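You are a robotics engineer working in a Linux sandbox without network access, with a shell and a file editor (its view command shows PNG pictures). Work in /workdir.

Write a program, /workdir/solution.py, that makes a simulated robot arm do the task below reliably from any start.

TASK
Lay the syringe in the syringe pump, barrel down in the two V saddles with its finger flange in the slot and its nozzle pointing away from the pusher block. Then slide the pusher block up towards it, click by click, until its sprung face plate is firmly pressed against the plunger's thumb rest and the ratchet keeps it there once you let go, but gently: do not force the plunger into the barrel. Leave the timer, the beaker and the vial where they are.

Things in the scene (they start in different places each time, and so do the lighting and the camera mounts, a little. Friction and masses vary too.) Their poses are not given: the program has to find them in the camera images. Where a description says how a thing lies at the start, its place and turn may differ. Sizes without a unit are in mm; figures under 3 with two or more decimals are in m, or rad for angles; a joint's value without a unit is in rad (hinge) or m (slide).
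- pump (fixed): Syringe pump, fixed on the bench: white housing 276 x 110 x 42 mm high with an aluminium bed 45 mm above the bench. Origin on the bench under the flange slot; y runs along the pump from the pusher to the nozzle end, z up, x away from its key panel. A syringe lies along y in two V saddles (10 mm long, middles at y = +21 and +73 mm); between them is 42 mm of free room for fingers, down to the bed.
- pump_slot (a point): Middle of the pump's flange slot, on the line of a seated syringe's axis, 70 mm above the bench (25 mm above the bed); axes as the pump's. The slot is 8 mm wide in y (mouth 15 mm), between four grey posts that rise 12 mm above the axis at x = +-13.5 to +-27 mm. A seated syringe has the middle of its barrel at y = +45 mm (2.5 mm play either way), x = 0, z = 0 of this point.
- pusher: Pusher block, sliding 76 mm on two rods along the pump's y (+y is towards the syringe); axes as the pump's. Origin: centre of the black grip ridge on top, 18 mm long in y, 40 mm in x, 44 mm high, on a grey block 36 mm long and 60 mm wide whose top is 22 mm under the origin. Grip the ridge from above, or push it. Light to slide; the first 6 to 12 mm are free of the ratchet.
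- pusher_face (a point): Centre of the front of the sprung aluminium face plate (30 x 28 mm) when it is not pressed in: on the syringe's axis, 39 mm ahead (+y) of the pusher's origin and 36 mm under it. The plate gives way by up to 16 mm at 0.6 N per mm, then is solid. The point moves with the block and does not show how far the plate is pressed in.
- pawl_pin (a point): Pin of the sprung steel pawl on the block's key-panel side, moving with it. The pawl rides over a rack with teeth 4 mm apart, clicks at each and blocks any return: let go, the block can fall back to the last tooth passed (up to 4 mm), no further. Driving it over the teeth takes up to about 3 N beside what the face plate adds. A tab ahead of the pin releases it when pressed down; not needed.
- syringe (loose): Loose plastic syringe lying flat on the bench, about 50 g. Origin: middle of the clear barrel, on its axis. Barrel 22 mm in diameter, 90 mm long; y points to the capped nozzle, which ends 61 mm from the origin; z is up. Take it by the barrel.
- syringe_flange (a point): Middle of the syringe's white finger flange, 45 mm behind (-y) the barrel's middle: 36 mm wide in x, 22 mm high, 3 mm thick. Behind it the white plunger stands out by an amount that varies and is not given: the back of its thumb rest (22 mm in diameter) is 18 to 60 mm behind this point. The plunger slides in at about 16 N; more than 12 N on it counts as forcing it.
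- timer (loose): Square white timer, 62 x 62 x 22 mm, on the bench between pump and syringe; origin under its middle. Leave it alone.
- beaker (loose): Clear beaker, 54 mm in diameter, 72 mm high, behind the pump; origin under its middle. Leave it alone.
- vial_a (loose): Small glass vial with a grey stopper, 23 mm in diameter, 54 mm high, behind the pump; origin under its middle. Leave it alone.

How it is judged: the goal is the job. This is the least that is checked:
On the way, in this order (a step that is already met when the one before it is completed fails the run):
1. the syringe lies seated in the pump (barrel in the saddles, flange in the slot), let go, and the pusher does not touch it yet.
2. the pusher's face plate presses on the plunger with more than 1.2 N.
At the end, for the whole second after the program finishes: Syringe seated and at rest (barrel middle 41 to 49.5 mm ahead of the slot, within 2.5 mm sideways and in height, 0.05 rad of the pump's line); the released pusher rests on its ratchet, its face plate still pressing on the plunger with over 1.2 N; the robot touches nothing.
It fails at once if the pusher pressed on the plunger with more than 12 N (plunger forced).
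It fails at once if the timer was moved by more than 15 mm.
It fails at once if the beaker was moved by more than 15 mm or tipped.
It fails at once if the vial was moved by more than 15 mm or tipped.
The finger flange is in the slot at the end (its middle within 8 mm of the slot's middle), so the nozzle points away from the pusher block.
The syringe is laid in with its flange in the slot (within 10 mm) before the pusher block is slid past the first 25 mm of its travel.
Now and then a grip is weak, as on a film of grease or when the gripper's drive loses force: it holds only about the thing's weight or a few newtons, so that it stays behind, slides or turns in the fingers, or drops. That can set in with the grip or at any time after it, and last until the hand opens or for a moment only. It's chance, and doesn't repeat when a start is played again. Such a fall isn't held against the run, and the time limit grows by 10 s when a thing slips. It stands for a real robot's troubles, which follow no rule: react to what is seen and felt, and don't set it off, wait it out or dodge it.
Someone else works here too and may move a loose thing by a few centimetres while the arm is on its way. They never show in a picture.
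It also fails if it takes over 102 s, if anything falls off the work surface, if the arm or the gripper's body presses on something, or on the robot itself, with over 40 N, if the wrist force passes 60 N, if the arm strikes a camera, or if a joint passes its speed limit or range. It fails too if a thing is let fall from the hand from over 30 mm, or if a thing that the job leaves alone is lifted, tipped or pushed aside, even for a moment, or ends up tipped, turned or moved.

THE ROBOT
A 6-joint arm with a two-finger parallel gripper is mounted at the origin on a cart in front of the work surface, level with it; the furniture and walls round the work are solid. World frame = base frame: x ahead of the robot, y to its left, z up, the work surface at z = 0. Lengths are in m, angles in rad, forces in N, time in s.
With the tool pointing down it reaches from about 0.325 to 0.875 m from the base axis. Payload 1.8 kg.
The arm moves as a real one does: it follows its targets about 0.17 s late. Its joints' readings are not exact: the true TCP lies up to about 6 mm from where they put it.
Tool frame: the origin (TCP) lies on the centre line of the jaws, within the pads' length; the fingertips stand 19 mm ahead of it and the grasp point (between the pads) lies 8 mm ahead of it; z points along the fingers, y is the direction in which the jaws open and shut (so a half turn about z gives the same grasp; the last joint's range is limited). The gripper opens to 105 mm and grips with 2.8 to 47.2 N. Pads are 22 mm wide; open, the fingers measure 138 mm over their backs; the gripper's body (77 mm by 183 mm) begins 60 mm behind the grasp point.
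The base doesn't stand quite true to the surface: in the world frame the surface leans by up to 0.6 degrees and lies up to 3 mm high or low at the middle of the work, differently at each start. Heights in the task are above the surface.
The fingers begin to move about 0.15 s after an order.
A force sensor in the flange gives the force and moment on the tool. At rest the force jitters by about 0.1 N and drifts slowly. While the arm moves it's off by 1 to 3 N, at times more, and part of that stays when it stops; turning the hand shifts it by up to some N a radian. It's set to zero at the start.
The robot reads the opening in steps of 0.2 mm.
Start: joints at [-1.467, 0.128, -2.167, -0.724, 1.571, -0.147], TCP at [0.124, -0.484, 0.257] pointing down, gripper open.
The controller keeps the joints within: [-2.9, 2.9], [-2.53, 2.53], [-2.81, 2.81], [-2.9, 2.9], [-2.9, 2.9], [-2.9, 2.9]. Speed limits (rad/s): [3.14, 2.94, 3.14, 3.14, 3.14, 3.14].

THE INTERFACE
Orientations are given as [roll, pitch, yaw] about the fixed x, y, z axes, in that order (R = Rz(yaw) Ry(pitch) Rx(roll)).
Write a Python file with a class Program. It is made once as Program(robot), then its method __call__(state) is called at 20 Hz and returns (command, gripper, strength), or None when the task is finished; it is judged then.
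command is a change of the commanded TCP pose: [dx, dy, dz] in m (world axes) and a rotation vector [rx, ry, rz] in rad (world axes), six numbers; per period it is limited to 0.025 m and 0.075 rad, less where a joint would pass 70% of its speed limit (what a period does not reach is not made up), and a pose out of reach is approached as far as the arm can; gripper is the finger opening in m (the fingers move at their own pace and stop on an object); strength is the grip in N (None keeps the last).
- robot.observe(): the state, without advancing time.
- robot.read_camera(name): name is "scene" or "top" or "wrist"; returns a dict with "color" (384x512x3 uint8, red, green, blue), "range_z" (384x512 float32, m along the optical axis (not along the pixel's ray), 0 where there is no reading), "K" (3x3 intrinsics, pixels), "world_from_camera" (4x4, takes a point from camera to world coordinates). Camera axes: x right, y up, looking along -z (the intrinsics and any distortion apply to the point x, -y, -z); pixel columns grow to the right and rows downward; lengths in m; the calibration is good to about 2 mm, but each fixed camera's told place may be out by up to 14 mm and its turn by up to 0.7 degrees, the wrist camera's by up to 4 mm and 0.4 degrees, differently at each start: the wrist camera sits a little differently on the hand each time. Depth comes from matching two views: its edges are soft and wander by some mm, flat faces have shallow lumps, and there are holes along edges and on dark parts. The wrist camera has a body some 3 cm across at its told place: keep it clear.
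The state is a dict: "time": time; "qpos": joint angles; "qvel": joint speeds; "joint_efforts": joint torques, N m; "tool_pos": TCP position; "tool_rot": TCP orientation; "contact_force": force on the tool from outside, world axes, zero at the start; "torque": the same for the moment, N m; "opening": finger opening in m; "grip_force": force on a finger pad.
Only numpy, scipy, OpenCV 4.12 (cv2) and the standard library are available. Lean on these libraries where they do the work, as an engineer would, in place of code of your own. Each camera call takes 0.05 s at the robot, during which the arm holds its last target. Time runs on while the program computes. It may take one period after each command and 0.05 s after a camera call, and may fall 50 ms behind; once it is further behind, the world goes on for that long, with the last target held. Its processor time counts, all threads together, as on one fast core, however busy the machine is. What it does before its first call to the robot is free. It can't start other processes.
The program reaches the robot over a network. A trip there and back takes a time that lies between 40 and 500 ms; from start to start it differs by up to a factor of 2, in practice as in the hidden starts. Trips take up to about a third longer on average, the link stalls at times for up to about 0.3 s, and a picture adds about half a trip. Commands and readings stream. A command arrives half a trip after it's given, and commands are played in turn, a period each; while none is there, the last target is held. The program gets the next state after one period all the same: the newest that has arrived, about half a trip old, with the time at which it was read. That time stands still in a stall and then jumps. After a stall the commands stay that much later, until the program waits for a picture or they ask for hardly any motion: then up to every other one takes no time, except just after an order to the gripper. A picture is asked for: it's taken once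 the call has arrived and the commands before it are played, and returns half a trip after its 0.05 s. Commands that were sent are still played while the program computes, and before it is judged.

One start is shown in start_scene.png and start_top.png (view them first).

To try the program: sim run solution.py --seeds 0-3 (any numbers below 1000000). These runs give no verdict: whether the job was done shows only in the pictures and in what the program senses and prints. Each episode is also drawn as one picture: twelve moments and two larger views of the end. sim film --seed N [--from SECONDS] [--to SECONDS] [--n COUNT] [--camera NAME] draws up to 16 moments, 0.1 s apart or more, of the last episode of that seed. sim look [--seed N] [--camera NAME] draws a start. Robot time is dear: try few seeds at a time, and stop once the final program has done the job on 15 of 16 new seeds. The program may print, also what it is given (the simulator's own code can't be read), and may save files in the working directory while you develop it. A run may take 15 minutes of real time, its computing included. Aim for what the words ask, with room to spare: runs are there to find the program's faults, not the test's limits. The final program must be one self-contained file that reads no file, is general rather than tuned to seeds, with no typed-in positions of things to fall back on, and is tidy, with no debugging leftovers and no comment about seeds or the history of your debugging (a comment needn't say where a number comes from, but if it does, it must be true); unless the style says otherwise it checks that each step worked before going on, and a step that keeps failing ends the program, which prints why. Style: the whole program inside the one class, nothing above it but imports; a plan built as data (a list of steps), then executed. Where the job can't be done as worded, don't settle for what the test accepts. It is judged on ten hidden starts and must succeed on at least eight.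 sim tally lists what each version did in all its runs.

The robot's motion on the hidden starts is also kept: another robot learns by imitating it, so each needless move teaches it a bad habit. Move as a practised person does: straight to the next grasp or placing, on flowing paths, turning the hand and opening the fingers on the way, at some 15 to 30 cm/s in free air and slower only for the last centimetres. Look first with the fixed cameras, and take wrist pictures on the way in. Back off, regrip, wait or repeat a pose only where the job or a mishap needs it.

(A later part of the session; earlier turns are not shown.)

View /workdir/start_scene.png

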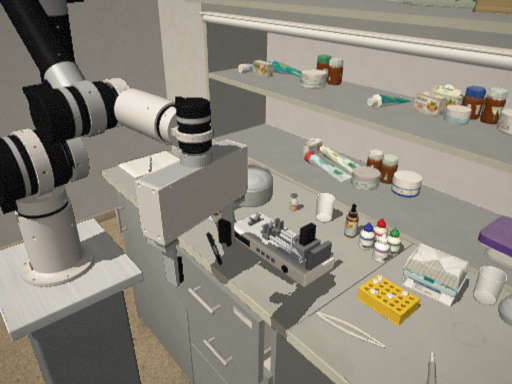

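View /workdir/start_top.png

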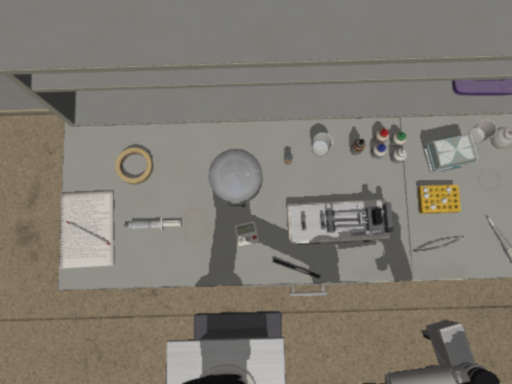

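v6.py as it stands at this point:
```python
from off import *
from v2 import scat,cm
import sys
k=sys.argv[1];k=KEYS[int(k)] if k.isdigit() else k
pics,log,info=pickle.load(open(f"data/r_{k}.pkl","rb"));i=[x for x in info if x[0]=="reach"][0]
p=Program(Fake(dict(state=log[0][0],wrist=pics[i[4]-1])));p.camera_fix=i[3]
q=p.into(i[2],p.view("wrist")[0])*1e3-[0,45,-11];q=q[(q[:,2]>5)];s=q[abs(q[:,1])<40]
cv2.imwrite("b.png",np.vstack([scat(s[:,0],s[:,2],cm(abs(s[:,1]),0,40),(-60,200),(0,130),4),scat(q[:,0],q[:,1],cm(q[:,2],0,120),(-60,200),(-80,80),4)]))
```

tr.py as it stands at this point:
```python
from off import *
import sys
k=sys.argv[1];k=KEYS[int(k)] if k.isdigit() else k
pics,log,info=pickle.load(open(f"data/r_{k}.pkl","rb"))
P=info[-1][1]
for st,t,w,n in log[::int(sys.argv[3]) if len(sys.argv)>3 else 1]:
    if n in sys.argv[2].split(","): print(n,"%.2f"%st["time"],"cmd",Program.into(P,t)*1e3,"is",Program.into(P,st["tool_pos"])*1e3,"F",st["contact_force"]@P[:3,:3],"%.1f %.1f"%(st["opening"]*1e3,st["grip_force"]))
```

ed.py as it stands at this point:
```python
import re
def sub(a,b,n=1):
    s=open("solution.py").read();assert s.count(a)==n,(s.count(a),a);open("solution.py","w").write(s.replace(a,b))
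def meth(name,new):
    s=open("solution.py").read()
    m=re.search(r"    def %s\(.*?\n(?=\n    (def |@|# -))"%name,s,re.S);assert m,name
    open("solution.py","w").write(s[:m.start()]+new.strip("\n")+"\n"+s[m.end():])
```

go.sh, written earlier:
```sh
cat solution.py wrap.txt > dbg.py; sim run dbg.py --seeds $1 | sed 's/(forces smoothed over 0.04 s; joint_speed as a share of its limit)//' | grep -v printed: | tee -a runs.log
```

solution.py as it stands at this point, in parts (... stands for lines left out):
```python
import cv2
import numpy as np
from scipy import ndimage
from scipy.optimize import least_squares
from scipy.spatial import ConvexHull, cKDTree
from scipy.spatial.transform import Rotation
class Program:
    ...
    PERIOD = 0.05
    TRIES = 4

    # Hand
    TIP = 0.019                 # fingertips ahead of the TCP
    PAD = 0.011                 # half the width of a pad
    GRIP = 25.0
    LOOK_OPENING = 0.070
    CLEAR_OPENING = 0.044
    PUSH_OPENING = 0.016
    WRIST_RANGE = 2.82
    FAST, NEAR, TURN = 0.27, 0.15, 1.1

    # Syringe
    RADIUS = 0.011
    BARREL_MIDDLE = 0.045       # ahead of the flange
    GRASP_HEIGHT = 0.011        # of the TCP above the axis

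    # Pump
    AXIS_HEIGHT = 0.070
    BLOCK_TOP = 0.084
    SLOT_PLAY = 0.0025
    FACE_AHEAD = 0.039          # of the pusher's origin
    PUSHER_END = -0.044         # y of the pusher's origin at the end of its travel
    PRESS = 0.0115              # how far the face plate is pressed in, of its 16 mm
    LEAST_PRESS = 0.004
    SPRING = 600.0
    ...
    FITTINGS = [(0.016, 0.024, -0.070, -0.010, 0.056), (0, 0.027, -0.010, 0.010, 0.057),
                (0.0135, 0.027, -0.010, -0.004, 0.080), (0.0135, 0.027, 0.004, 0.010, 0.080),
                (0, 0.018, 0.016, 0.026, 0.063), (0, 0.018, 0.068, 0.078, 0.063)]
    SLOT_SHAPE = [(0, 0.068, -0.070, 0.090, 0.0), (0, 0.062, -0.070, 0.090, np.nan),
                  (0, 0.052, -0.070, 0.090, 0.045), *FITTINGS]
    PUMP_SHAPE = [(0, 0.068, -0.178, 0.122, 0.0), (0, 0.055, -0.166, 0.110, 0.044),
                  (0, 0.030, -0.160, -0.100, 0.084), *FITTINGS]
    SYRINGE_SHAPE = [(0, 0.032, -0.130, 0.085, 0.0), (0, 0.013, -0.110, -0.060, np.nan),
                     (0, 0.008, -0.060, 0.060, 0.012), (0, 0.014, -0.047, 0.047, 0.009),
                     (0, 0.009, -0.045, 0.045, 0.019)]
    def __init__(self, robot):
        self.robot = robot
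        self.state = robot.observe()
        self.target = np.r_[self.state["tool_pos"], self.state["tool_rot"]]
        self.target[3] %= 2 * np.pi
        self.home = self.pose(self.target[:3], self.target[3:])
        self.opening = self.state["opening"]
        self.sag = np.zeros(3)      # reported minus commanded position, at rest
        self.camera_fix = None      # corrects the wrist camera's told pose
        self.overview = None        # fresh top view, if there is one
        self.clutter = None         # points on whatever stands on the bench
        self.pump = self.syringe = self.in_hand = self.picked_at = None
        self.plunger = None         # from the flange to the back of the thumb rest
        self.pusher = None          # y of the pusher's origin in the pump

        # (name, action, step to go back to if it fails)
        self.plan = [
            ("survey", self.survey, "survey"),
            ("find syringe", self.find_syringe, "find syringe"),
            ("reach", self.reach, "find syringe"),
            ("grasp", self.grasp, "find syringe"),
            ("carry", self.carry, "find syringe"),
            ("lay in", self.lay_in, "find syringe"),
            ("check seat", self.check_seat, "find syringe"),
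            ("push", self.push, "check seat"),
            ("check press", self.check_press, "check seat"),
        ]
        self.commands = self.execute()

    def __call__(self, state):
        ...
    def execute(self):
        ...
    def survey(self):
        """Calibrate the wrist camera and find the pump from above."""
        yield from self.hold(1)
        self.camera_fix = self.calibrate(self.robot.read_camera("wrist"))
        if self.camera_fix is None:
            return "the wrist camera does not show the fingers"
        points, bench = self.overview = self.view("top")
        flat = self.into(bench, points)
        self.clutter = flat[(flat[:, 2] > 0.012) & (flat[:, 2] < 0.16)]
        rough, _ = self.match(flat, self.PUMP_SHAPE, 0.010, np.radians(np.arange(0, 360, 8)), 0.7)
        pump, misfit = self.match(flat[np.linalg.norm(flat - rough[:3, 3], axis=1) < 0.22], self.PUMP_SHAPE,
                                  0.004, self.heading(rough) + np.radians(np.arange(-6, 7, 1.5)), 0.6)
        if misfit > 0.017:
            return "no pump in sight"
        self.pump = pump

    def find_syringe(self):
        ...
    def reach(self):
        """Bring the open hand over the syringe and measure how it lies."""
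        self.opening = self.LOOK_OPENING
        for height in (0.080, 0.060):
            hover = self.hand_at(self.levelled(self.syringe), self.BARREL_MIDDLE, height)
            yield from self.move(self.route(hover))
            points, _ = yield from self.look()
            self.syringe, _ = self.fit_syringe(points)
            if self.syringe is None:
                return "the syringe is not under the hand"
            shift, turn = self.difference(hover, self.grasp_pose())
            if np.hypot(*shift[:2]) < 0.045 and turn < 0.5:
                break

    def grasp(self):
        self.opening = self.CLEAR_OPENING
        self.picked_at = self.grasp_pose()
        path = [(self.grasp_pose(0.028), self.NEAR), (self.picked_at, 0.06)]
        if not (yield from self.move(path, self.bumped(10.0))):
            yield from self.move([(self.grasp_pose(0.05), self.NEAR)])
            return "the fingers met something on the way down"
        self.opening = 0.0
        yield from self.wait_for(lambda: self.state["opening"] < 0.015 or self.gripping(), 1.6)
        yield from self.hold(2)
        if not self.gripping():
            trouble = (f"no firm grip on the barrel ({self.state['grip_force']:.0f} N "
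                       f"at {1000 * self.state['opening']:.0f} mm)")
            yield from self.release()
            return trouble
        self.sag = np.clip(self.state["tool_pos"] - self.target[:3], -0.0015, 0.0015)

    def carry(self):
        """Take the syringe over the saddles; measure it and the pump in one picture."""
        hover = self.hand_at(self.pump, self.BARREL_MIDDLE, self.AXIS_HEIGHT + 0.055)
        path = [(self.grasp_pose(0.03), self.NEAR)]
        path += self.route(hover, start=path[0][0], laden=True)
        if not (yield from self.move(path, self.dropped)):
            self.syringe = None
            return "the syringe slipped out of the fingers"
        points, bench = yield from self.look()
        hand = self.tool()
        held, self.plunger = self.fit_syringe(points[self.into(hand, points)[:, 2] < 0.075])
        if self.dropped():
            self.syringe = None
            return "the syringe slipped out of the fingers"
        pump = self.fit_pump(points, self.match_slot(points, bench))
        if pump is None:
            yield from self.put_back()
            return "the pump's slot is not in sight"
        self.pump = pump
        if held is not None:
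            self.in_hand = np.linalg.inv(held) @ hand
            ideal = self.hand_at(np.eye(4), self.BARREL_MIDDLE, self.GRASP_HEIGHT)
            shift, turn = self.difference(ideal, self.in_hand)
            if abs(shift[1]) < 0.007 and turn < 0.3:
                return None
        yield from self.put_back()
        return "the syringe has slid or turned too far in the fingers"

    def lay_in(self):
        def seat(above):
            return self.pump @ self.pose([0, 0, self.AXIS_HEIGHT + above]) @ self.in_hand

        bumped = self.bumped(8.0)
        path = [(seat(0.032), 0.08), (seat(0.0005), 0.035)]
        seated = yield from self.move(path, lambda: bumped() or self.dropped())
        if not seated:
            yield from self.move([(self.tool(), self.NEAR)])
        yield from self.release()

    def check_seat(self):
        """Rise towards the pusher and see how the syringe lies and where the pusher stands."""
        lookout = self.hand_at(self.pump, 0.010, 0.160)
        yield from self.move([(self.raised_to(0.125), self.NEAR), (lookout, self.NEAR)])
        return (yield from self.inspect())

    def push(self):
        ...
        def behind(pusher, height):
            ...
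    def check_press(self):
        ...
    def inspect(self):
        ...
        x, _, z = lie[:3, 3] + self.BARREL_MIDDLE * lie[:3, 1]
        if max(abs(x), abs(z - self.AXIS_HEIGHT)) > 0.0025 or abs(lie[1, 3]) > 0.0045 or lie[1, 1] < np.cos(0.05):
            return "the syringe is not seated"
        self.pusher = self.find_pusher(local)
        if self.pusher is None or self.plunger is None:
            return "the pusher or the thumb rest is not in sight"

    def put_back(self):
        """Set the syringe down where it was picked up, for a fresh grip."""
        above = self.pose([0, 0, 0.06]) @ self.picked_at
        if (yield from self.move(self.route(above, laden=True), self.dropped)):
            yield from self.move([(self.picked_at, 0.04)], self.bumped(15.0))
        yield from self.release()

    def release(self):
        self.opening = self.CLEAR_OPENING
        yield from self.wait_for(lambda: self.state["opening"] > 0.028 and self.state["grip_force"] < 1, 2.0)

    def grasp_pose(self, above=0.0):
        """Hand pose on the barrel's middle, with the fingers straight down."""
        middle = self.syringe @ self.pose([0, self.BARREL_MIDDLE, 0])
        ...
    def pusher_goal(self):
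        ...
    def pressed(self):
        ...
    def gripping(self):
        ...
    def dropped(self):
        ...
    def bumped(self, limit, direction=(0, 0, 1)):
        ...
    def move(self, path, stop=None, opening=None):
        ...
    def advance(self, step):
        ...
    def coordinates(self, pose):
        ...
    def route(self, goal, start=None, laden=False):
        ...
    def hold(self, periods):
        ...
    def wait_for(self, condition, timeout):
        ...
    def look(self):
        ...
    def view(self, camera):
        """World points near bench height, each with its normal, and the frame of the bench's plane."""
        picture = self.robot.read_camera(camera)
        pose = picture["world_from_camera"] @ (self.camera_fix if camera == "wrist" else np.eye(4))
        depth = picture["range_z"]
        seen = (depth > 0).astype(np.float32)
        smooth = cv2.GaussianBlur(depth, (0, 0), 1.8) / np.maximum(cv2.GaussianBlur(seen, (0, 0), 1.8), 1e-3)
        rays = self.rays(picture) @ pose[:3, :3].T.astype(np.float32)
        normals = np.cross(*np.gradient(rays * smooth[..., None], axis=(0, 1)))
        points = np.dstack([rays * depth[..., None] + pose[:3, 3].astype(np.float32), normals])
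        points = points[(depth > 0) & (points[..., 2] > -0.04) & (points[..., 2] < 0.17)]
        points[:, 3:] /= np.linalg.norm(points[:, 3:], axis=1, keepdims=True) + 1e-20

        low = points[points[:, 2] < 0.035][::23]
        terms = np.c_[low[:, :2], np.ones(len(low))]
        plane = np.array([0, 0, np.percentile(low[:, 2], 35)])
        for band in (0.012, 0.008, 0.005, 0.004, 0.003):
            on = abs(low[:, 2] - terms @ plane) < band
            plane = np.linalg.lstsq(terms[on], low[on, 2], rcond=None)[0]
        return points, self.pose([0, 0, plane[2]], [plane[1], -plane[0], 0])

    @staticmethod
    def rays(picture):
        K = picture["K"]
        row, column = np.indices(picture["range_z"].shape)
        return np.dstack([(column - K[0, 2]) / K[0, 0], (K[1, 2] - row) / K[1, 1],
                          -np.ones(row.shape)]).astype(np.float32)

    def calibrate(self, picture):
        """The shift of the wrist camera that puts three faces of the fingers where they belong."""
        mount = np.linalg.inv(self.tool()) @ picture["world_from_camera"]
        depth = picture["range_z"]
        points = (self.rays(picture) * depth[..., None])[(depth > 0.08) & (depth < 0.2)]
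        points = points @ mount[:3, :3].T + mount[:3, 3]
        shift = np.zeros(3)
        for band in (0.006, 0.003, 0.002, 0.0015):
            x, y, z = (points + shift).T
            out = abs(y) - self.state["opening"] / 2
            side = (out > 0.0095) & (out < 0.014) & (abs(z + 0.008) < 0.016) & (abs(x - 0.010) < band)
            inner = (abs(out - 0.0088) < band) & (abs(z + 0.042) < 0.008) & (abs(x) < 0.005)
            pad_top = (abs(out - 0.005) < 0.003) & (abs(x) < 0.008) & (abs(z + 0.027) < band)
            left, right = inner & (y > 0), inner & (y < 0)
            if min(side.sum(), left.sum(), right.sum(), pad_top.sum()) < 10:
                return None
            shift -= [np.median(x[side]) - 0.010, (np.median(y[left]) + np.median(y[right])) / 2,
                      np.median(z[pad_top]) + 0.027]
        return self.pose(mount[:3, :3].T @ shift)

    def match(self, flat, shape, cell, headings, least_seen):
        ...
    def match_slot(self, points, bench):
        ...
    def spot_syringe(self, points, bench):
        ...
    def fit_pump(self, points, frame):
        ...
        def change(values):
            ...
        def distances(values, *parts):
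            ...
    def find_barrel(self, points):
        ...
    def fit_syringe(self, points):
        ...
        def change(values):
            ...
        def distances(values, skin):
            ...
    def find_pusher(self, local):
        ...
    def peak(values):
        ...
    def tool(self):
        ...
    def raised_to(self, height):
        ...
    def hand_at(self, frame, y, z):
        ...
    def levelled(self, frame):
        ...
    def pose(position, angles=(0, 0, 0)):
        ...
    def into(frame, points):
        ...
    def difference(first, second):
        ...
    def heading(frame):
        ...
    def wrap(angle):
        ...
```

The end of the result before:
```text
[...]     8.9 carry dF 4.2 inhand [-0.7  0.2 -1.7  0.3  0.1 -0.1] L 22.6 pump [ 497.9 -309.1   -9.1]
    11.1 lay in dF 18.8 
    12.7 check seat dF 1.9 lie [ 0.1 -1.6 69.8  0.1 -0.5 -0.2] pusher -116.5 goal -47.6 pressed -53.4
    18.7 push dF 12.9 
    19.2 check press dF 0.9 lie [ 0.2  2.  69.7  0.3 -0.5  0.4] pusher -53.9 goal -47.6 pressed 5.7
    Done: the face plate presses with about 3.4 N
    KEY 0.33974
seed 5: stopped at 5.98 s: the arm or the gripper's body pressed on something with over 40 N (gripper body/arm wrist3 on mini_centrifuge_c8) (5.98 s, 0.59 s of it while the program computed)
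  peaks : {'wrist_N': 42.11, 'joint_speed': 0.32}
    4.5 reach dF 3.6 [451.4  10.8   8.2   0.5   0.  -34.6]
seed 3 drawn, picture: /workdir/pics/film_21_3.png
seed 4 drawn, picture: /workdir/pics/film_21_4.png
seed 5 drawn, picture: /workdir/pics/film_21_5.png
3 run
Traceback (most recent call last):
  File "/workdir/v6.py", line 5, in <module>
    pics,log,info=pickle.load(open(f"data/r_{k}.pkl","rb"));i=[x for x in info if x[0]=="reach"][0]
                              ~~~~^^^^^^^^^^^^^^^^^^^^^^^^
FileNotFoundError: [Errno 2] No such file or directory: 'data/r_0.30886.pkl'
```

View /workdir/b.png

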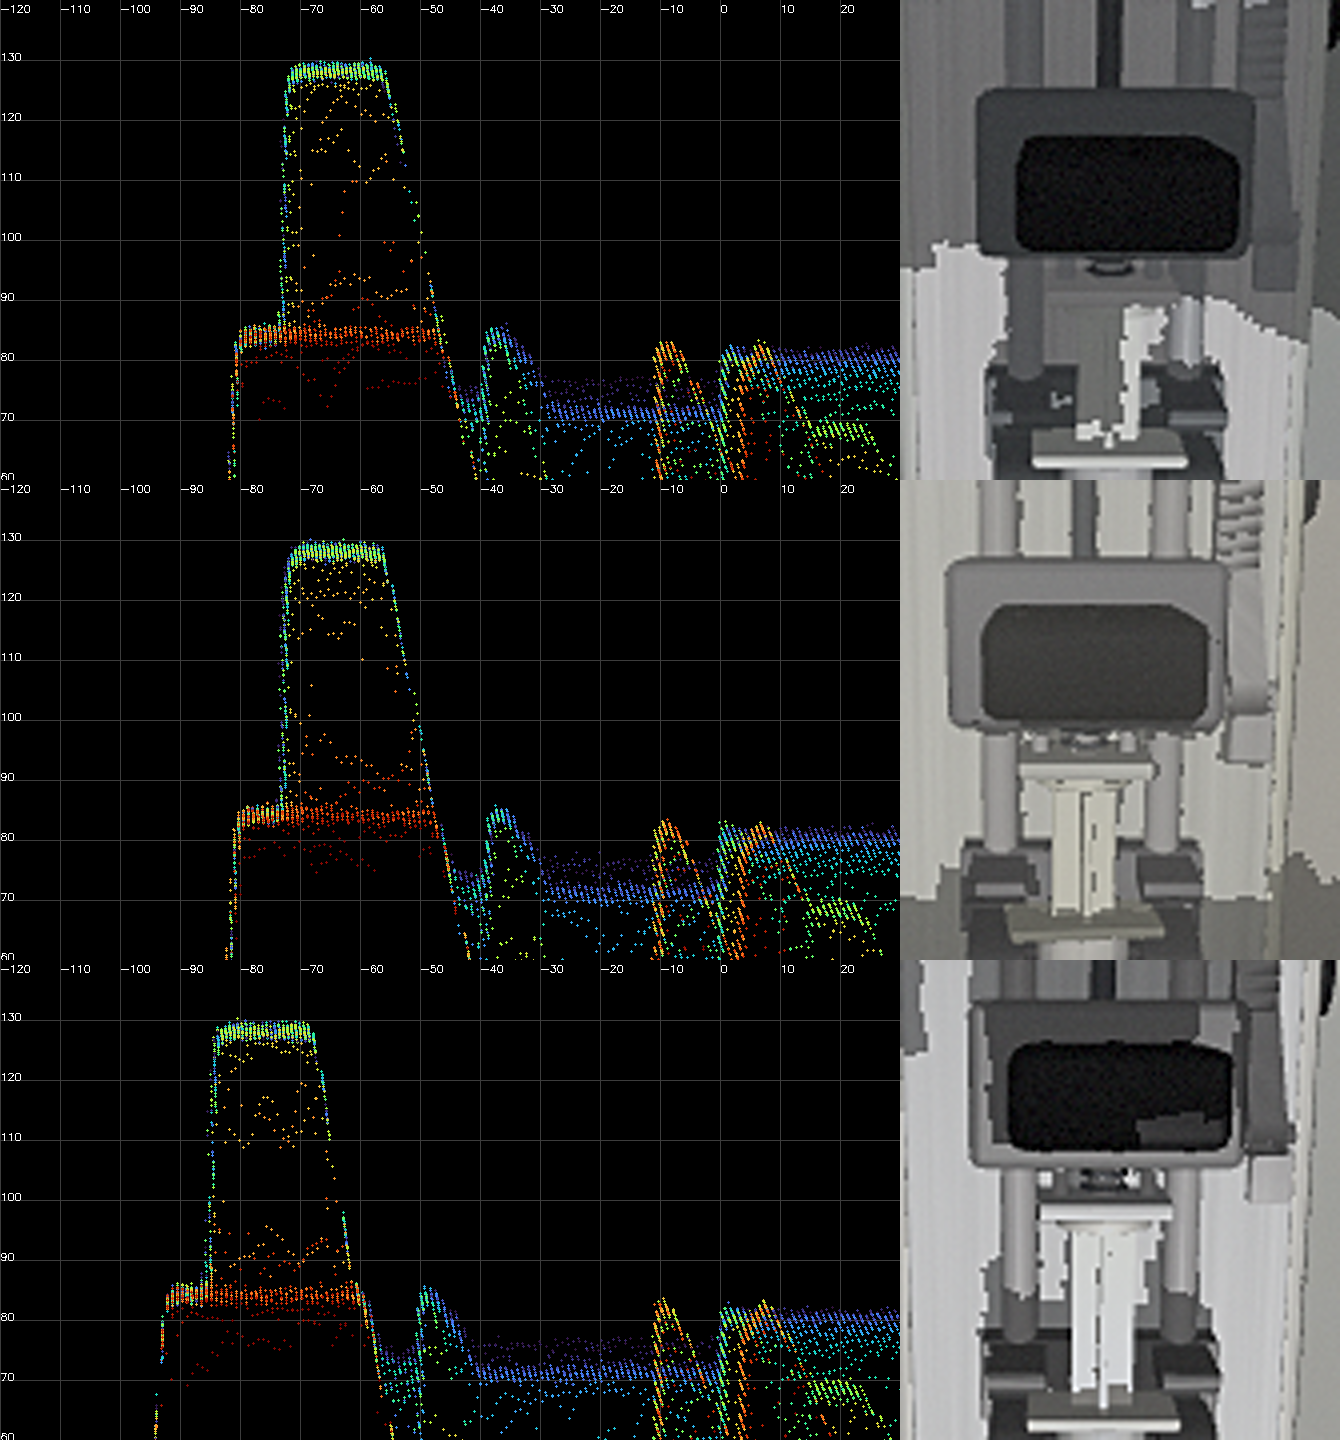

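```bash
cd /workdir; sim film --seed 5 --from 5.5 --to 6 --n 4 --camera wrist; (cat solution.py; sed 's/for n,a,b in s.plan\]/for n,a,b in s.plan[:3]]/' wrap.txt) > lookonly.py; sim run lookonly.py --seeds 5 | head -3; python3 v6.py 5; python3 tr.py 4 "grasp,lay in" 2; python3 tr.py 3 "grasp,lay in" 3;python3 tr.py 4 "check seat" 2 | head
```

View /workdir/b.png

```text
picture: /workdir/pics/part_0_5.png
seed 5: stopped at 4.56 s: the program stopped with an error, or used up its computing time (4.56 s, 0.47 s of it while the program computed)
  peaks (forces smoothed over 0.04 s; joint_speed as a share of its limit): {'wrist_N': 1.18, 'joint_speed': 0.32}
  printed:
grasp 3.97 cmd [-122.7  399.    88.2] is [-126.9  356.1  100.8] F [-0.6  1.3 -0.9] 69.9 0.0
grasp 4.68 cmd [-122.4  399.    86. ] is [-122.6  398.2   89.6] F [-0.6  1.8 -0.5] 69.9 0.0
grasp 4.79 cmd [-121.2  398.7   78.5] is [-122.7  398.3   89.4] F [-0.8  1.8  0.3] 69.9 0.0
grasp 4.88 cmd [-119.4  398.3   66.3] is [-122.7  398.4   89.2] F [-1.1  1.9  0.1] 69.9 0.0
grasp 4.97 cmd [-117.7  398.    53.7] is [-122.5  398.5   88.6] F [-1.   1.9  0. ] 60.9 0.0
grasp 5.09 cmd [-116.7  397.8   44.2] is [-120.9  398.7   85. ] F [-1.5  2.9  0.4] 46.0 0.0
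grasp 5.18 cmd [-116.4  397.7   37.3] is [-119.6  398.9   77. ] F [-0.7  2.   0.4] 44.2 0.0
grasp 5.29 cmd [-116.4  397.6   31.3] is [-118.6  398.8   63.3] F [-0.7  2.2  0.7] 44.0 0.0
grasp 5.38 cmd [-116.3  397.6   25.7] is [-118.4  398.7   51.9] F [-1.4  1.9 -0.2] 44.0 0.0
grasp 5.45 cmd [-116.3  397.6   21.8] is [-118.3  398.6   45.2] F [-1.1  1.6 -1. ] 44.0 0.0
grasp 5.56 cmd [-116.3  397.6   20.1] is [-117.8  398.7   37.2] F [-0.7  2.2 -0.3] 44.0 0.0
grasp 5.68 cmd [-116.3  397.5   19.8] is [-117.1  398.8   30.5] F [-0.6  2.1  0.4] 44.0 0.0
grasp 5.79 cmd [-116.3  397.5   19.8] is [-117.   398.8   25.4] F [-0.9  1.7  0.4] 44.0 0.0
grasp 5.88 cmd [-116.3  397.5   19.8] is [-117.1  398.7   22.3] F [-1.   1.6 -0. ] 44.0 0.0
grasp 5.99 cmd [-116.3  397.5   19.8] is [-117.   398.7   21. ] F [-0.8  1.5  0.1] 44.0 0.0
grasp 6.09 cmd [-116.3  397.5   19.8] is [-116.6  398.5   21.1] F [-0.5  2.   0. ] 40.8 0.0
grasp 6.17 cmd [-116.3  397.5   19.8] is [-116.2  397.9   21.2] F [-0.7  1.9 -0.2] 27.7 0.0
grasp 6.28 cmd [-116.3  397.5   19.8] is [-116.   397.4   21.2] F [-0.8  1.7  0. ] 21.5 25.0
lay in 8.58 cmd [-12.8  45.6 123.2] is [-16.   55.9 128.4] F [-1.1  0.3 -0.9] 21.5 25.0
lay in 9.19 cmd [-11.8  45.6 122.5] is [-12.6  45.3 124.5] F [-0.8  1.3 -0.3] 21.5 25.0
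lay in 9.32 cmd [ -8.7  45.4 120. ] is [-12.7  45.2 124.3] F [-0.8  1.7 -0.5] 21.5 25.0
lay in 9.41 cmd [ -4.3  45.3 115.9] is [-12.6  45.1 124.2] F [-0.9  1.8 -0.1] 21.5 25.0
lay in 9.50 cmd [ -1.   45.1 111.7] is [-12.1  44.9 124. ] F [-0.8  1.4 -0.2] 21.5 25.0
lay in 9.60 cmd [  0.1  45.1 107.9] is [-10.4  44.  122.9] F [-1.   1.6 -0.2] 21.5 25.0
lay in 9.71 cmd [  0.2  45.1 104.4] is [ -7.2  42.4 119.7] F [-0.7  1.3  0.3] 21.5 25.0
lay in 9.81 cmd [  0.2  45.1 100.9] is [ -4.5  41.2 114.9] F [ 0.   0.8 -0.1] 21.5 25.0
lay in 9.92 cmd [ 0.2 45.1 97.4] is [ -3.1  42.4 108.8] F [-0.6  0.9 -0.2] 21.5 25.0
lay in 10.02 cmd [ 0.2 45.1 93.9] is [ -2.   43.7 105.2] F [-0.7  1.1 -0.7] 21.5 25.0
lay in 10.12 cmd [ 0.2 45.1 90.4] is [ -0.7  44.1 103. ] F [-0.7  1.4 -0.5] 21.5 25.0
lay in 10.20 cmd [ 0.2 45.1 86.9] is [ -0.1  44.3 101. ] F [-0.8  2.1 -0.1] 21.5 25.0
lay in 10.30 cmd [ 0.2 45.1 83.9] is [ 0.6 44.3 98.6] F [-0.9  1.5 -0.4] 21.5 25.0
lay in 10.40 cmd [ 0.2 45.1 82. ] is [ 1.  44.2 95.6] F [-1.   2.  -0.2] 21.5 25.0
lay in 10.50 cmd [ 0.2 45.1 81.4] is [ 1.3 44.1 92.2] F [-1.1  1.  -0.5] 21.5 25.0
lay in 10.62 cmd [ 0.2 45.1 81.3] is [ 1.5 44.  88.4] F [-0.9  1.5 -0.5] 21.5 25.0
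lay in 10.72 cmd [ 0.2 45.1 81.3] is [ 1.6 43.9 85.5] F [-0.8  1.  -0.7] 21.5 25.0
lay in 10.82 cmd [ 0.2 45.1 81.3] is [ 1.6 43.9 83.9] F [-5.9  3.   6. ] 21.5 25.0
lay in 10.91 cmd [ 0.2 45.1 81.3] is [ 1.7 43.7 83.8] F [-13.1   5.8  11.8] 21.5 25.0
lay in 11.02 cmd [ 0.2 45.1 81.3] is [ 1.8 43.7 83.8] F [-2.6  2.2  0.7] 22.3 0.6
grasp 4.58 cmd [ 44.  504.4  92.3] is [ 41.6 489.5  99.9] F [ 0.6 -0.2  0.2] 69.9 0.0
grasp 5.16 cmd [ 42.9 507.7  88.3] is [ 44.2 503.4  93.8] F [ 0.4 -1.5 -0.4] 69.9 0.0
grasp 5.31 cmd [ 39.4 518.7  75.5] is [ 44.1 503.6  93.4] F [ 0.5 -1.1 -0.4] 69.9 0.0
grasp 5.42 cmd [ 35.1 532.5  59. ] is [ 43.4 504.4  92.2] F [ 0.5 -1.2  0.2] 58.3 0.0
grasp 5.58 cmd [ 32.2 541.5  45.1] is [ 41.2 510.1  85. ] F [ 0.4 -1.5  0.3] 44.6 0.0
grasp 5.77 cmd [ 31.5 543.4  35.1] is [ 36.6 525.2  65.9] F [ 0.1 -0.8  0.3] 44.0 0.0
grasp 5.92 cmd [ 31.4 543.4  26.2] is [ 32.6 536.   51.2] F [-0.6 -0.5 -0.5] 44.0 0.0
grasp 6.04 cmd [ 31.4 543.4  20. ] is [ 31.5 541.   42.3] F [-0.1 -1.1  0.3] 44.0 0.0
grasp 6.22 cmd [ 31.4 543.4  18.4] is [ 31.5 542.6  32.4] F [-0.4 -1.1  0.2] 44.0 0.0
grasp 6.34 cmd [ 31.4 543.4  18.4] is [ 31.5 542.6  25.7] F [ 0.2 -0.9 -0.4] 44.0 0.0
grasp 6.52 cmd [ 31.4 543.4  18.4] is [ 31.2 542.5  19.9] F [-0.1 -1.1 -0.1] 44.0 0.0
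grasp 6.64 cmd [ 31.4 543.4  18.4] is [ 31.5 542.7  19.5] F [ 0.1 -0.6  0.1] 44.0 0.0
grasp 6.81 cmd [ 31.4 543.4  18.4] is [ 31.7 542.7  19.7] F [ 0.6 -0.1  0. ] 21.7 3.2
lay in 10.30 cmd [ -0.1  31.4 128.8] is [  0.4  30.7 131.2] F [ 0.1 -0.6 -0.6] 21.5 25.0
lay in 10.45 cmd [ -0.7  35.  122.7] is [  0.2  30.4 131. ] F [ 0.1 -0.4 -0.9] 21.5 25.0
lay in 10.58 cmd [ -1.6  39.8 113.8] is [  0.1  30.4 130.6] F [ 0.5 -0.3 -0.7] 21.5 25.0
lay in 10.73 cmd [ -1.9  41.6 107.1] is [  0.2  30.2 128.5] F [ 0.5 -0.4 -1.2] 21.5 25.0
lay in 10.89 cmd [ -1.9  41.7 101.8] is [ -0.7  32.2 121.8] F [ 0.1 -0.5 -1.2] 21.5 25.0
lay in 11.04 cmd [-1.9 41.7 96.6] is [ -3.3  36.2 112.1] F [-0.2 -0.6 -0.6] 21.5 25.0
lay in 11.18 cmd [-1.9 41.7 91.3] is [ -2.8  39.  106.2] F [ 0.5  0.3 -0.7] 21.5 25.0
lay in 11.35 cmd [-1.9 41.7 86.1] is [ -2.1  40.4 100.8] F [-0.1  0.4 -0.2] 21.5 25.0
lay in 11.50 cmd [-1.9 41.7 81.9] is [-1.8 41.2 95.8] F [-0.1 -0.  -0.9] 21.5 25.0
lay in 11.65 cmd [-1.9 41.7 80.3] is [-1.8 41.1 90.4] F [ 0.3 -0.6 -0.6] 21.5 25.0
lay in 11.80 cmd [-1.9 41.7 80.2] is [-1.9 41.3 85.3] F [-0.2 -0.2 -0.9] 21.5 25.0
lay in 11.95 cmd [-1.9 41.7 80.2] is [-1.3 41.1 82.7] F [3.5 0.6 4.3] 21.5 25.0
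lay in 12.09 cmd [-1.9 41.7 80.2] is [-1.  41.1 82.3] F [3.5 1.1 5.5] 21.5 25.0
check seat 11.12 cmd [ 0.2 45.1 81.5] is [ 2.  43.6 83.7] F [-1.   1.3  0.6] 36.2 0.0
check seat 11.22 cmd [ 0.2 45.1 83.8] is [ 1.9 43.6 83.4] F [-0.7  1.3  0.6] 43.0 0.0
check seat 11.31 cmd [ 0.1 45.1 91.3] is [ 1.6 43.8 83.1] F [-0.5  1.5 -0.1] 43.8 0.0
check seat 11.41 cmd [ -0.   44.8 103.8] is [ 0.8 44.2 82.6] F [-1.   1.7  0.3] 44.0 0.0
check seat 11.52 cmd [ -0.1  42.6 117.8] is [ 0.6 44.3 82.4] F [-0.7  1.7  0.1] 44.0 0.0
check seat 11.62 cmd [ -0.2  36.6 130.2] is [ 0.1 44.5 82.9] F [-0.8  1.5 -0.6] 44.0 0.0
check seat 11.69 cmd [ -0.3  27.3 141.3] is [-1.1 45.1 86.7] F [-0.7  1.5 -1.1] 44.0 0.0
check seat 11.82 cmd [ -0.4  18.1 150.5] is [ -1.8  45.4 102.4] F [-0.2  1.  -0.2] 44.0 0.0
check seat 11.90 cmd [ -0.4  12.4 156.2] is [ -2.8  45.9 113. ] F [-1.4  0.8  0.1] 44.0 0.0
check seat 12.02 cmd [ -0.4  10.5 158.2] is [ -1.9  41.9 127.7] F [-0.5  1.4  0.7] 44.0 0.0
```

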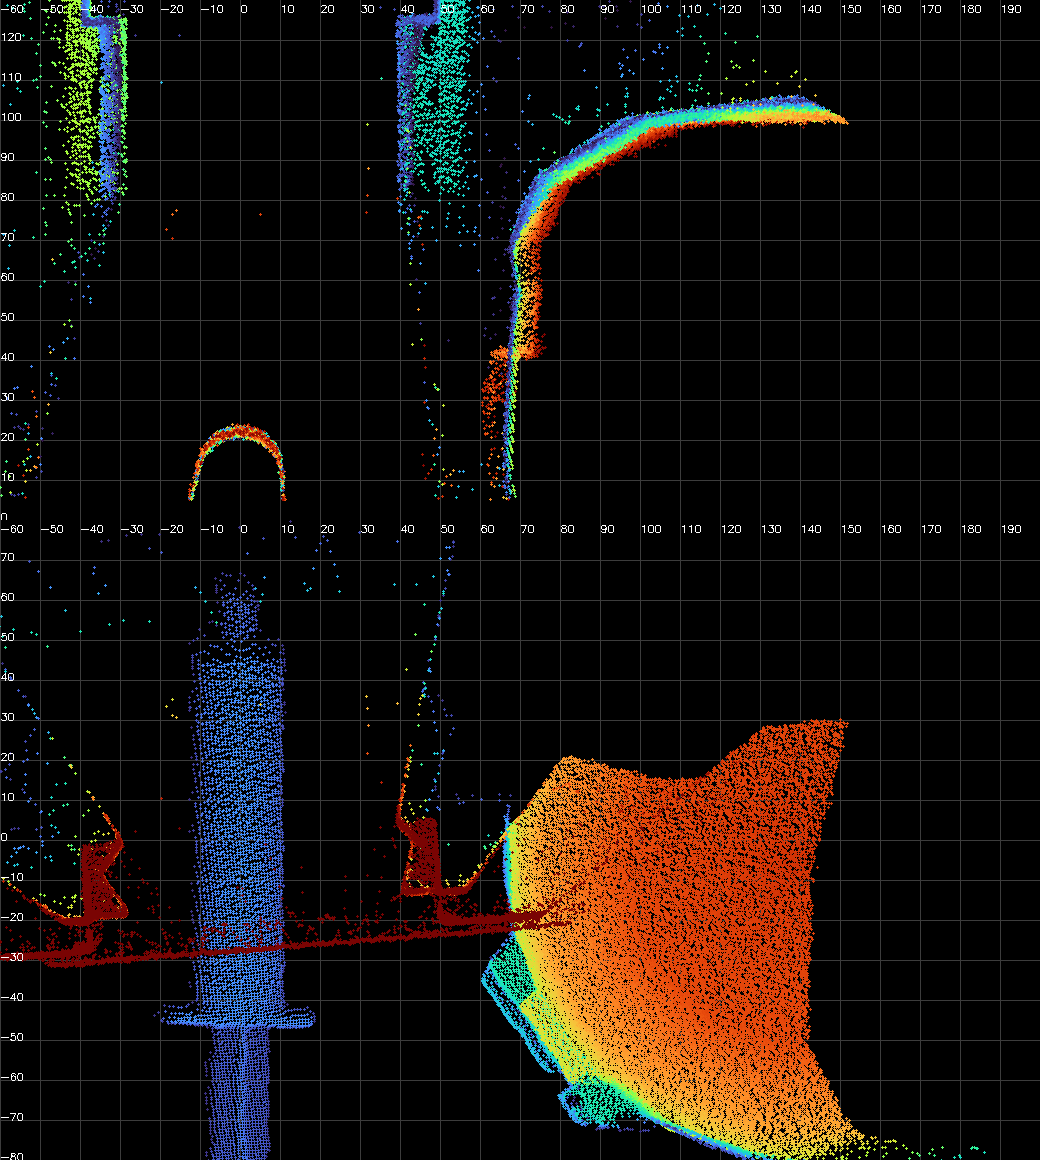

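```bash
cd /workdir; cat > e1.py <<'E'
from ed import *
sub("    CLEAR_OPENING = 0.044\n","    CLEAR_OPENING = 0.038\n")
sub("    FAST, NEAR, TURN = 0.27, 0.15, 1.1\n","""    FAST, NEAR, TURN = 0.27, 0.15, 1.1
    # Finger carriages and housing: (half size in x, in y, underside behind the TCP).
    BODY = [(0.020, 0.055, 0.052), (0.0385, 0.0915, 0.072)]
""")
sub("""        self.camera_fix = None      # corrects the wrist camera's told pose
""","""        self.mount = None           # the wrist camera's told pose on the hand
        self.camera_fix = None      # and its correction
        self.seen_from = None       # hand pose at the last wrist picture
""")
sub("""        self.pump = self.syringe = self.in_hand = self.picked_at = None
""","""        self.pump = self.syringe = None
        self.in_hand = None         # hand pose in the syringe's frame
""")
sub("""        self.camera_fix = self.calibrate(self.robot.read_camera("wrist"))
""","""        picture = self.robot.read_camera("wrist")
        self.mount = np.linalg.inv(self.tool()) @ picture["world_from_camera"]
        self.camera_fix = self.calibrate(picture, self.mount)
""")
sub("def calibrate(self, picture):","def calibrate(self, picture, mount):")
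sub("""        mount = np.linalg.inv(self.tool()) @ picture["world_from_camera"]
        depth""","        depth")
sub("""        pose = picture["world_from_camera"] @ (self.camera_fix if camera == "wrist" else np.eye(4))
""","""        pose = picture["world_from_camera"]
        if camera == "wrist":
            self.seen_from = pose @ np.linalg.inv(self.mount)
            pose = pose @ self.camera_fix
""")
sub("""            ("lay in", self.lay_in, "find syringe"),
""","""            ("line up", self.line_up, "find syringe"),
            ("lay in", self.lay_in, "line up"),
""")
sub("self.difference(hover, self.grasp_pose())","self.difference(hover, self.hand_at(self.syringe, self.BARREL_MIDDLE, 0))")
sub('''        self.opening = self.CLEAR_OPENING
        self.picked_at = self.grasp_pose()
        path = [(self.grasp_pose(0.028), self.NEAR), (self.picked_at, 0.06)]
''','''        """Take the barrel by its middle."""
        self.opening = self.CLEAR_OPENING
        self.in_hand = self.choose_grasp()
        path = [(self.grasp_pose(0.032), self.NEAR), (self.grasp_pose(), 0.06)]
''')
meth("carry",'''
    def carry(self):
        """Take the syringe to just over the saddles."""
        lifted = self.grasp_pose(0.03)
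        path = [(lifted, self.NEAR), *self.route(self.seat_pose(0.045), start=lifted, laden=True)]
        if not (yield from self.move(path, self.dropped)):
            self.syringe = None
            return "the syringe slipped out of the fingers"

    def line_up(self):
        """Measure the pump and the syringe in the fingers in one picture."""
        points, bench = yield from self.look()
        if self.dropped():
            self.syringe = None
            return "the syringe slipped out of the fingers"
        pump = self.fit_pump(points, self.match_slot(points, bench))
        if pump is None:
            yield from self.put_back()
            return "the pump's slot is not in sight"
        self.pump = pump
        held, self.plunger = self.fit_syringe(points[self.into(pump, points)[:, 2] > 0.087])
        if held is not None:
            in_hand = np.linalg.inv(held) @ self.seen_from
            shift, turn = self.difference(self.in_hand, in_hand)
            if abs(shift[1]) < 0.007 and turn < 0.3:
                self.in_hand = in_hand
                return None
        yield from self.put_back()
        return "the syringe has slid or turned too far in the fingers"
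''')
meth("lay_in",'''
    def lay_in(self):
        """Lower the flange into the slot and let go on the saddles."""
        bumped = self.bumped(8.0)
        path = [(self.seat_pose(0.032), 0.08), (self.seat_pose(0.008), 0.04), (self.seat_pose(0.0015), 0.02)]
        if not (yield from self.move(path, lambda: bumped() or self.dropped())):
            shift, _ = self.difference(self.seat_pose(0), self.tool())
            if shift[2] > 0.005:
                yield from self.move([(self.seat_pose(0.045), 0.08)])
                return "the syringe caught on something or slipped"
        yield from self.release()
''')
meth("put_back",'''
    def put_back(self):
        """Set the syringe down where it was picked up, for a fresh grip."""
        if (yield from self.move(self.route(self.grasp_pose(0.06), laden=True), self.dropped)):
            yield from self.move([(self.grasp_pose(0.002), 0.04)], self.bumped(15.0))
        else:
            self.syringe = None
        yield from self.release()
''')
meth("grasp_pose",'''
    def choose_grasp(self):
        """Hand pose on the barrel: upright, or leaning just enough to keep its body off a tall neighbour."""
        options = []
        for lean in np.radians([0, 4, -4, 6, -6, 8, -8]):
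            grasp = self.hand_at(self.pose([0, 0, 0], [0, lean, 0]), self.BARREL_MIDDLE,
                                 self.GRASP_HEIGHT + 0.018 * abs(lean))
            x, y, z = self.into(self.syringe @ grasp, self.clutter).T
            room = min(z[(abs(x) < wide + 0.018) & (abs(y) < long + 0.018)].min(initial=1) + behind
                       for wide, long, behind in self.BODY)
            options.append((min(room, 0.004), grasp))
        return max(options, key=lambda option: option[0])[1]

    def grasp_pose(self, above=0.0):
        return self.syringe @ self.pose([0, 0, above]) @ self.in_hand

    def seat_pose(self, above):
        return self.pump @ self.pose([0, 0, self.AXIS_HEIGHT + above]) @ self.in_hand
''')
E
python3 e1.py; sed -i 's/if n=="carry" and/if n=="line up" and/' wrap.txt; sh go.sh 4-9
```

```text
seed 4: ran (20.61 s, 0.84 s of it while the program computed)
  peaks : {'wrist_N': 13.1, 'joint_speed': 0.29}
    4.5 reach dF 3.5 [435.9  58.1  11.6  -0.2  -0.  -13.8]
    6.3 grasp dF 2.2 (0.021507000000000002, 25.0)
    8.4 carry dF 1.6 
    8.9 line up dF 1.0 inhand [ 0.1  0.  -1.6  0.4  0.1 -0. ] L 22.5 pump [ 497.9 -308.9   -9. ]
    11.1 lay in dF 2.1 
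    12.6 check seat dF 1.7 lie [ 0.  -0.7 69.9  0.1 -0.5 -0.2] pusher -116.6 goal -47.5 pressed -54.4
    18.7 push dF 12.8 
    19.1 check press dF 0.7 lie [ 0.4  1.8 69.5  0.4 -0.5 -0. ] pusher -53.8 goal -47.5 pressed 5.9
    Done: the face plate presses with about 3.6 N
    KEY 0.33974
seed 5: ran (19.87 s, 0.97 s of it while the program computed)
  peaks : {'wrist_N': 12.21, 'joint_speed': 0.36}
    4.5 reach dF 3.5 [451.3  10.8   8.2   0.5   0.1 -34.6]
    6.4 grasp dF 2.6 (0.021507000000000002, 25.0)
    8.5 carry dF 3.4 
    9.0 line up dF 1.2 inhand [-0.1 -0.  -3.7  0.1  8.1 -0. ] L 57.0 pump [ 504.7 -325.    -4.8]
    11.1 lay in dF 1.8 
    12.6 check seat dF 2.4 lie [ 0.  -0.3 70.1  0.  -0.3  0.2] pusher -114.1 goal -82.0 pressed -17.8
    17.9 push dF 13.8 
    18.4 check press dF 1.9 lie [ 0.3  1.7 70.1  0.1 -0.3 -0. ] pusher -88.8 goal -82.0 pressed 5.5
    Done: the face plate presses with about 3.3 N
    KEY 0.30886
seed 6: stopped at 27.12 s: the force at the wrist passed 60 N (27.12 s, 1.48 s of it while the program computed)
  peaks : {'wrist_N': 60.46, 'joint_speed': 0.41}
    4.7 reach dF 2.8 [451.  171.4  11.3   0.3   0.   -9.7]
    6.5 grasp dF 2.4 (0.021507000000000002, 25.0)
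    7.2 carry dF 1.3 
    'carry' failed: the syringe slipped out of the fingers; going back to 'find syringe'
    12.2 find syringe dF 2.5 
    'find syringe' failed: no syringe in sight; going back to 'find syringe'
    16.6 reach dF 2.8 [453.3 172.1  11.3   0.2   0.   -8.8]
    18.5 grasp dF 1.7 (0.021507000000000002, 25.0)
    19.3 carry dF 1.8 
    'carry' failed: the syringe slipped out of the fingers; going back to 'find syringe'
    26.0 reach dF 9.7 [ 388.3   -8.6   13.    -0.3    0.  -140. ]
seed 7: ran (21.61 s, 0.88 s of it while the program computed)
  peaks : {'wrist_N': 13.53, 'joint_speed': 0.24}
    4.9 reach dF 2.8 [441.8 174.4  11.1   0.8  -0.    4.5]
    6.8 grasp dF 1.8 (0.021507000000000002, 24.9)
    9.1 carry dF 1.8 
    9.6 line up dF 1.1 inhand [ 0.6  0.1 -0.6  0.   0.2  0.7] L 25.7 pump [ 439.4 -278.8   -6. ]
    12.1 lay in dF 2.2 
    13.6 check seat dF 1.7 lie [ 0.1 -0.  70.   0.1 -0.1  0.2] pusher -117.3 goal -50.7 pressed -52.6
    19.7 push dF 14.8 
    20.1 check press dF 0.9 lie [-0.2  2.  70.   0.1 -0.1 -0.1] pusher -58.2 goal -50.7 pressed 4.5
    Done: the face plate presses with about 2.7 N
    KEY 0.32067
seed 8: ran (21.21 s, 0.94 s of it while the program computed)
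  peaks : {'wrist_N': 12.69, 'joint_speed': 0.25}; upsets: ['syringe was moved 16 mm at 4.1 s']
    5.0 reach dF 2.7 [445.9 167.4   7.8   0.1  -0.   -2.5]
    6.9 grasp dF 1.5 (0.021507000000000002, 25.0)
    9.4 carry dF 2.6 
    9.9 line up dF 2.4 inhand [-0.2  0.4 -1.4  0.1  0.2 -0.1] L 54.8 pump [ 520.9 -308.2    6.8]
    12.2 lay in dF 1.2 
    13.8 check seat dF 2.1 lie [ 0.5 -0.3 69.9  0.  -0.6 -0.2] pusher -116.8 goal -79.8 pressed -22.7
    19.3 push dF 13.4 
    19.7 check press dF 1.0 lie [ 0.3  1.9 69.7  0.2 -0.6  0.1] pusher -85.3 goal -79.8 pressed 6.6
    Done: the face plate presses with about 4.0 N
    KEY 0.31218
seed 9: ran (20.27 s, 0.83 s of it while the program computed)
  peaks : {'wrist_N': 13.17, 'joint_speed': 0.22}; upsets: ['syringe was moved 22 mm at 3.8 s']
    4.8 reach dF 2.5 [505.9 184.    6.   -0.1  -0.   30.9]
    6.8 grasp dF 1.7 (0.021507000000000002, 24.9)
    9.1 carry dF 2.2 
    9.5 line up dF 1.5 inhand [-0.2 -0.2 -2.6  2.4  0.1 -0. ] L 57.7 pump [ 480.2 -235.6    6.6]
    11.7 lay in dF 1.6 
    13.1 check seat dF 1.7 lie [ 0.1  0.  69.9  0.  -0.7 -0.1] pusher -116.6 goal -82.7 pressed -19.9
    18.5 push dF 13.9 
    18.8 check press dF 0.8 lie [-0.1  1.9 69.9  0.1 -0.7 -0.4] pusher -89.5 goal -82.7 pressed 5.2
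    Done: the face plate presses with about 3.1 N
    KEY 0.32073
seed 4 drawn, picture: /workdir/pics/film_28_4.png
seed 5 drawn, picture: /workdir/pics/film_28_5.png
seed 6 drawn, picture: /workdir/pics/film_28_6.png
seed 7 drawn, picture: /workdir/pics/film_28_7.png
seed 8 drawn, picture: /workdir/pics/film_28_8.png
seed 9 drawn, picture: /workdir/pics/film_28_9.png
6 run
```

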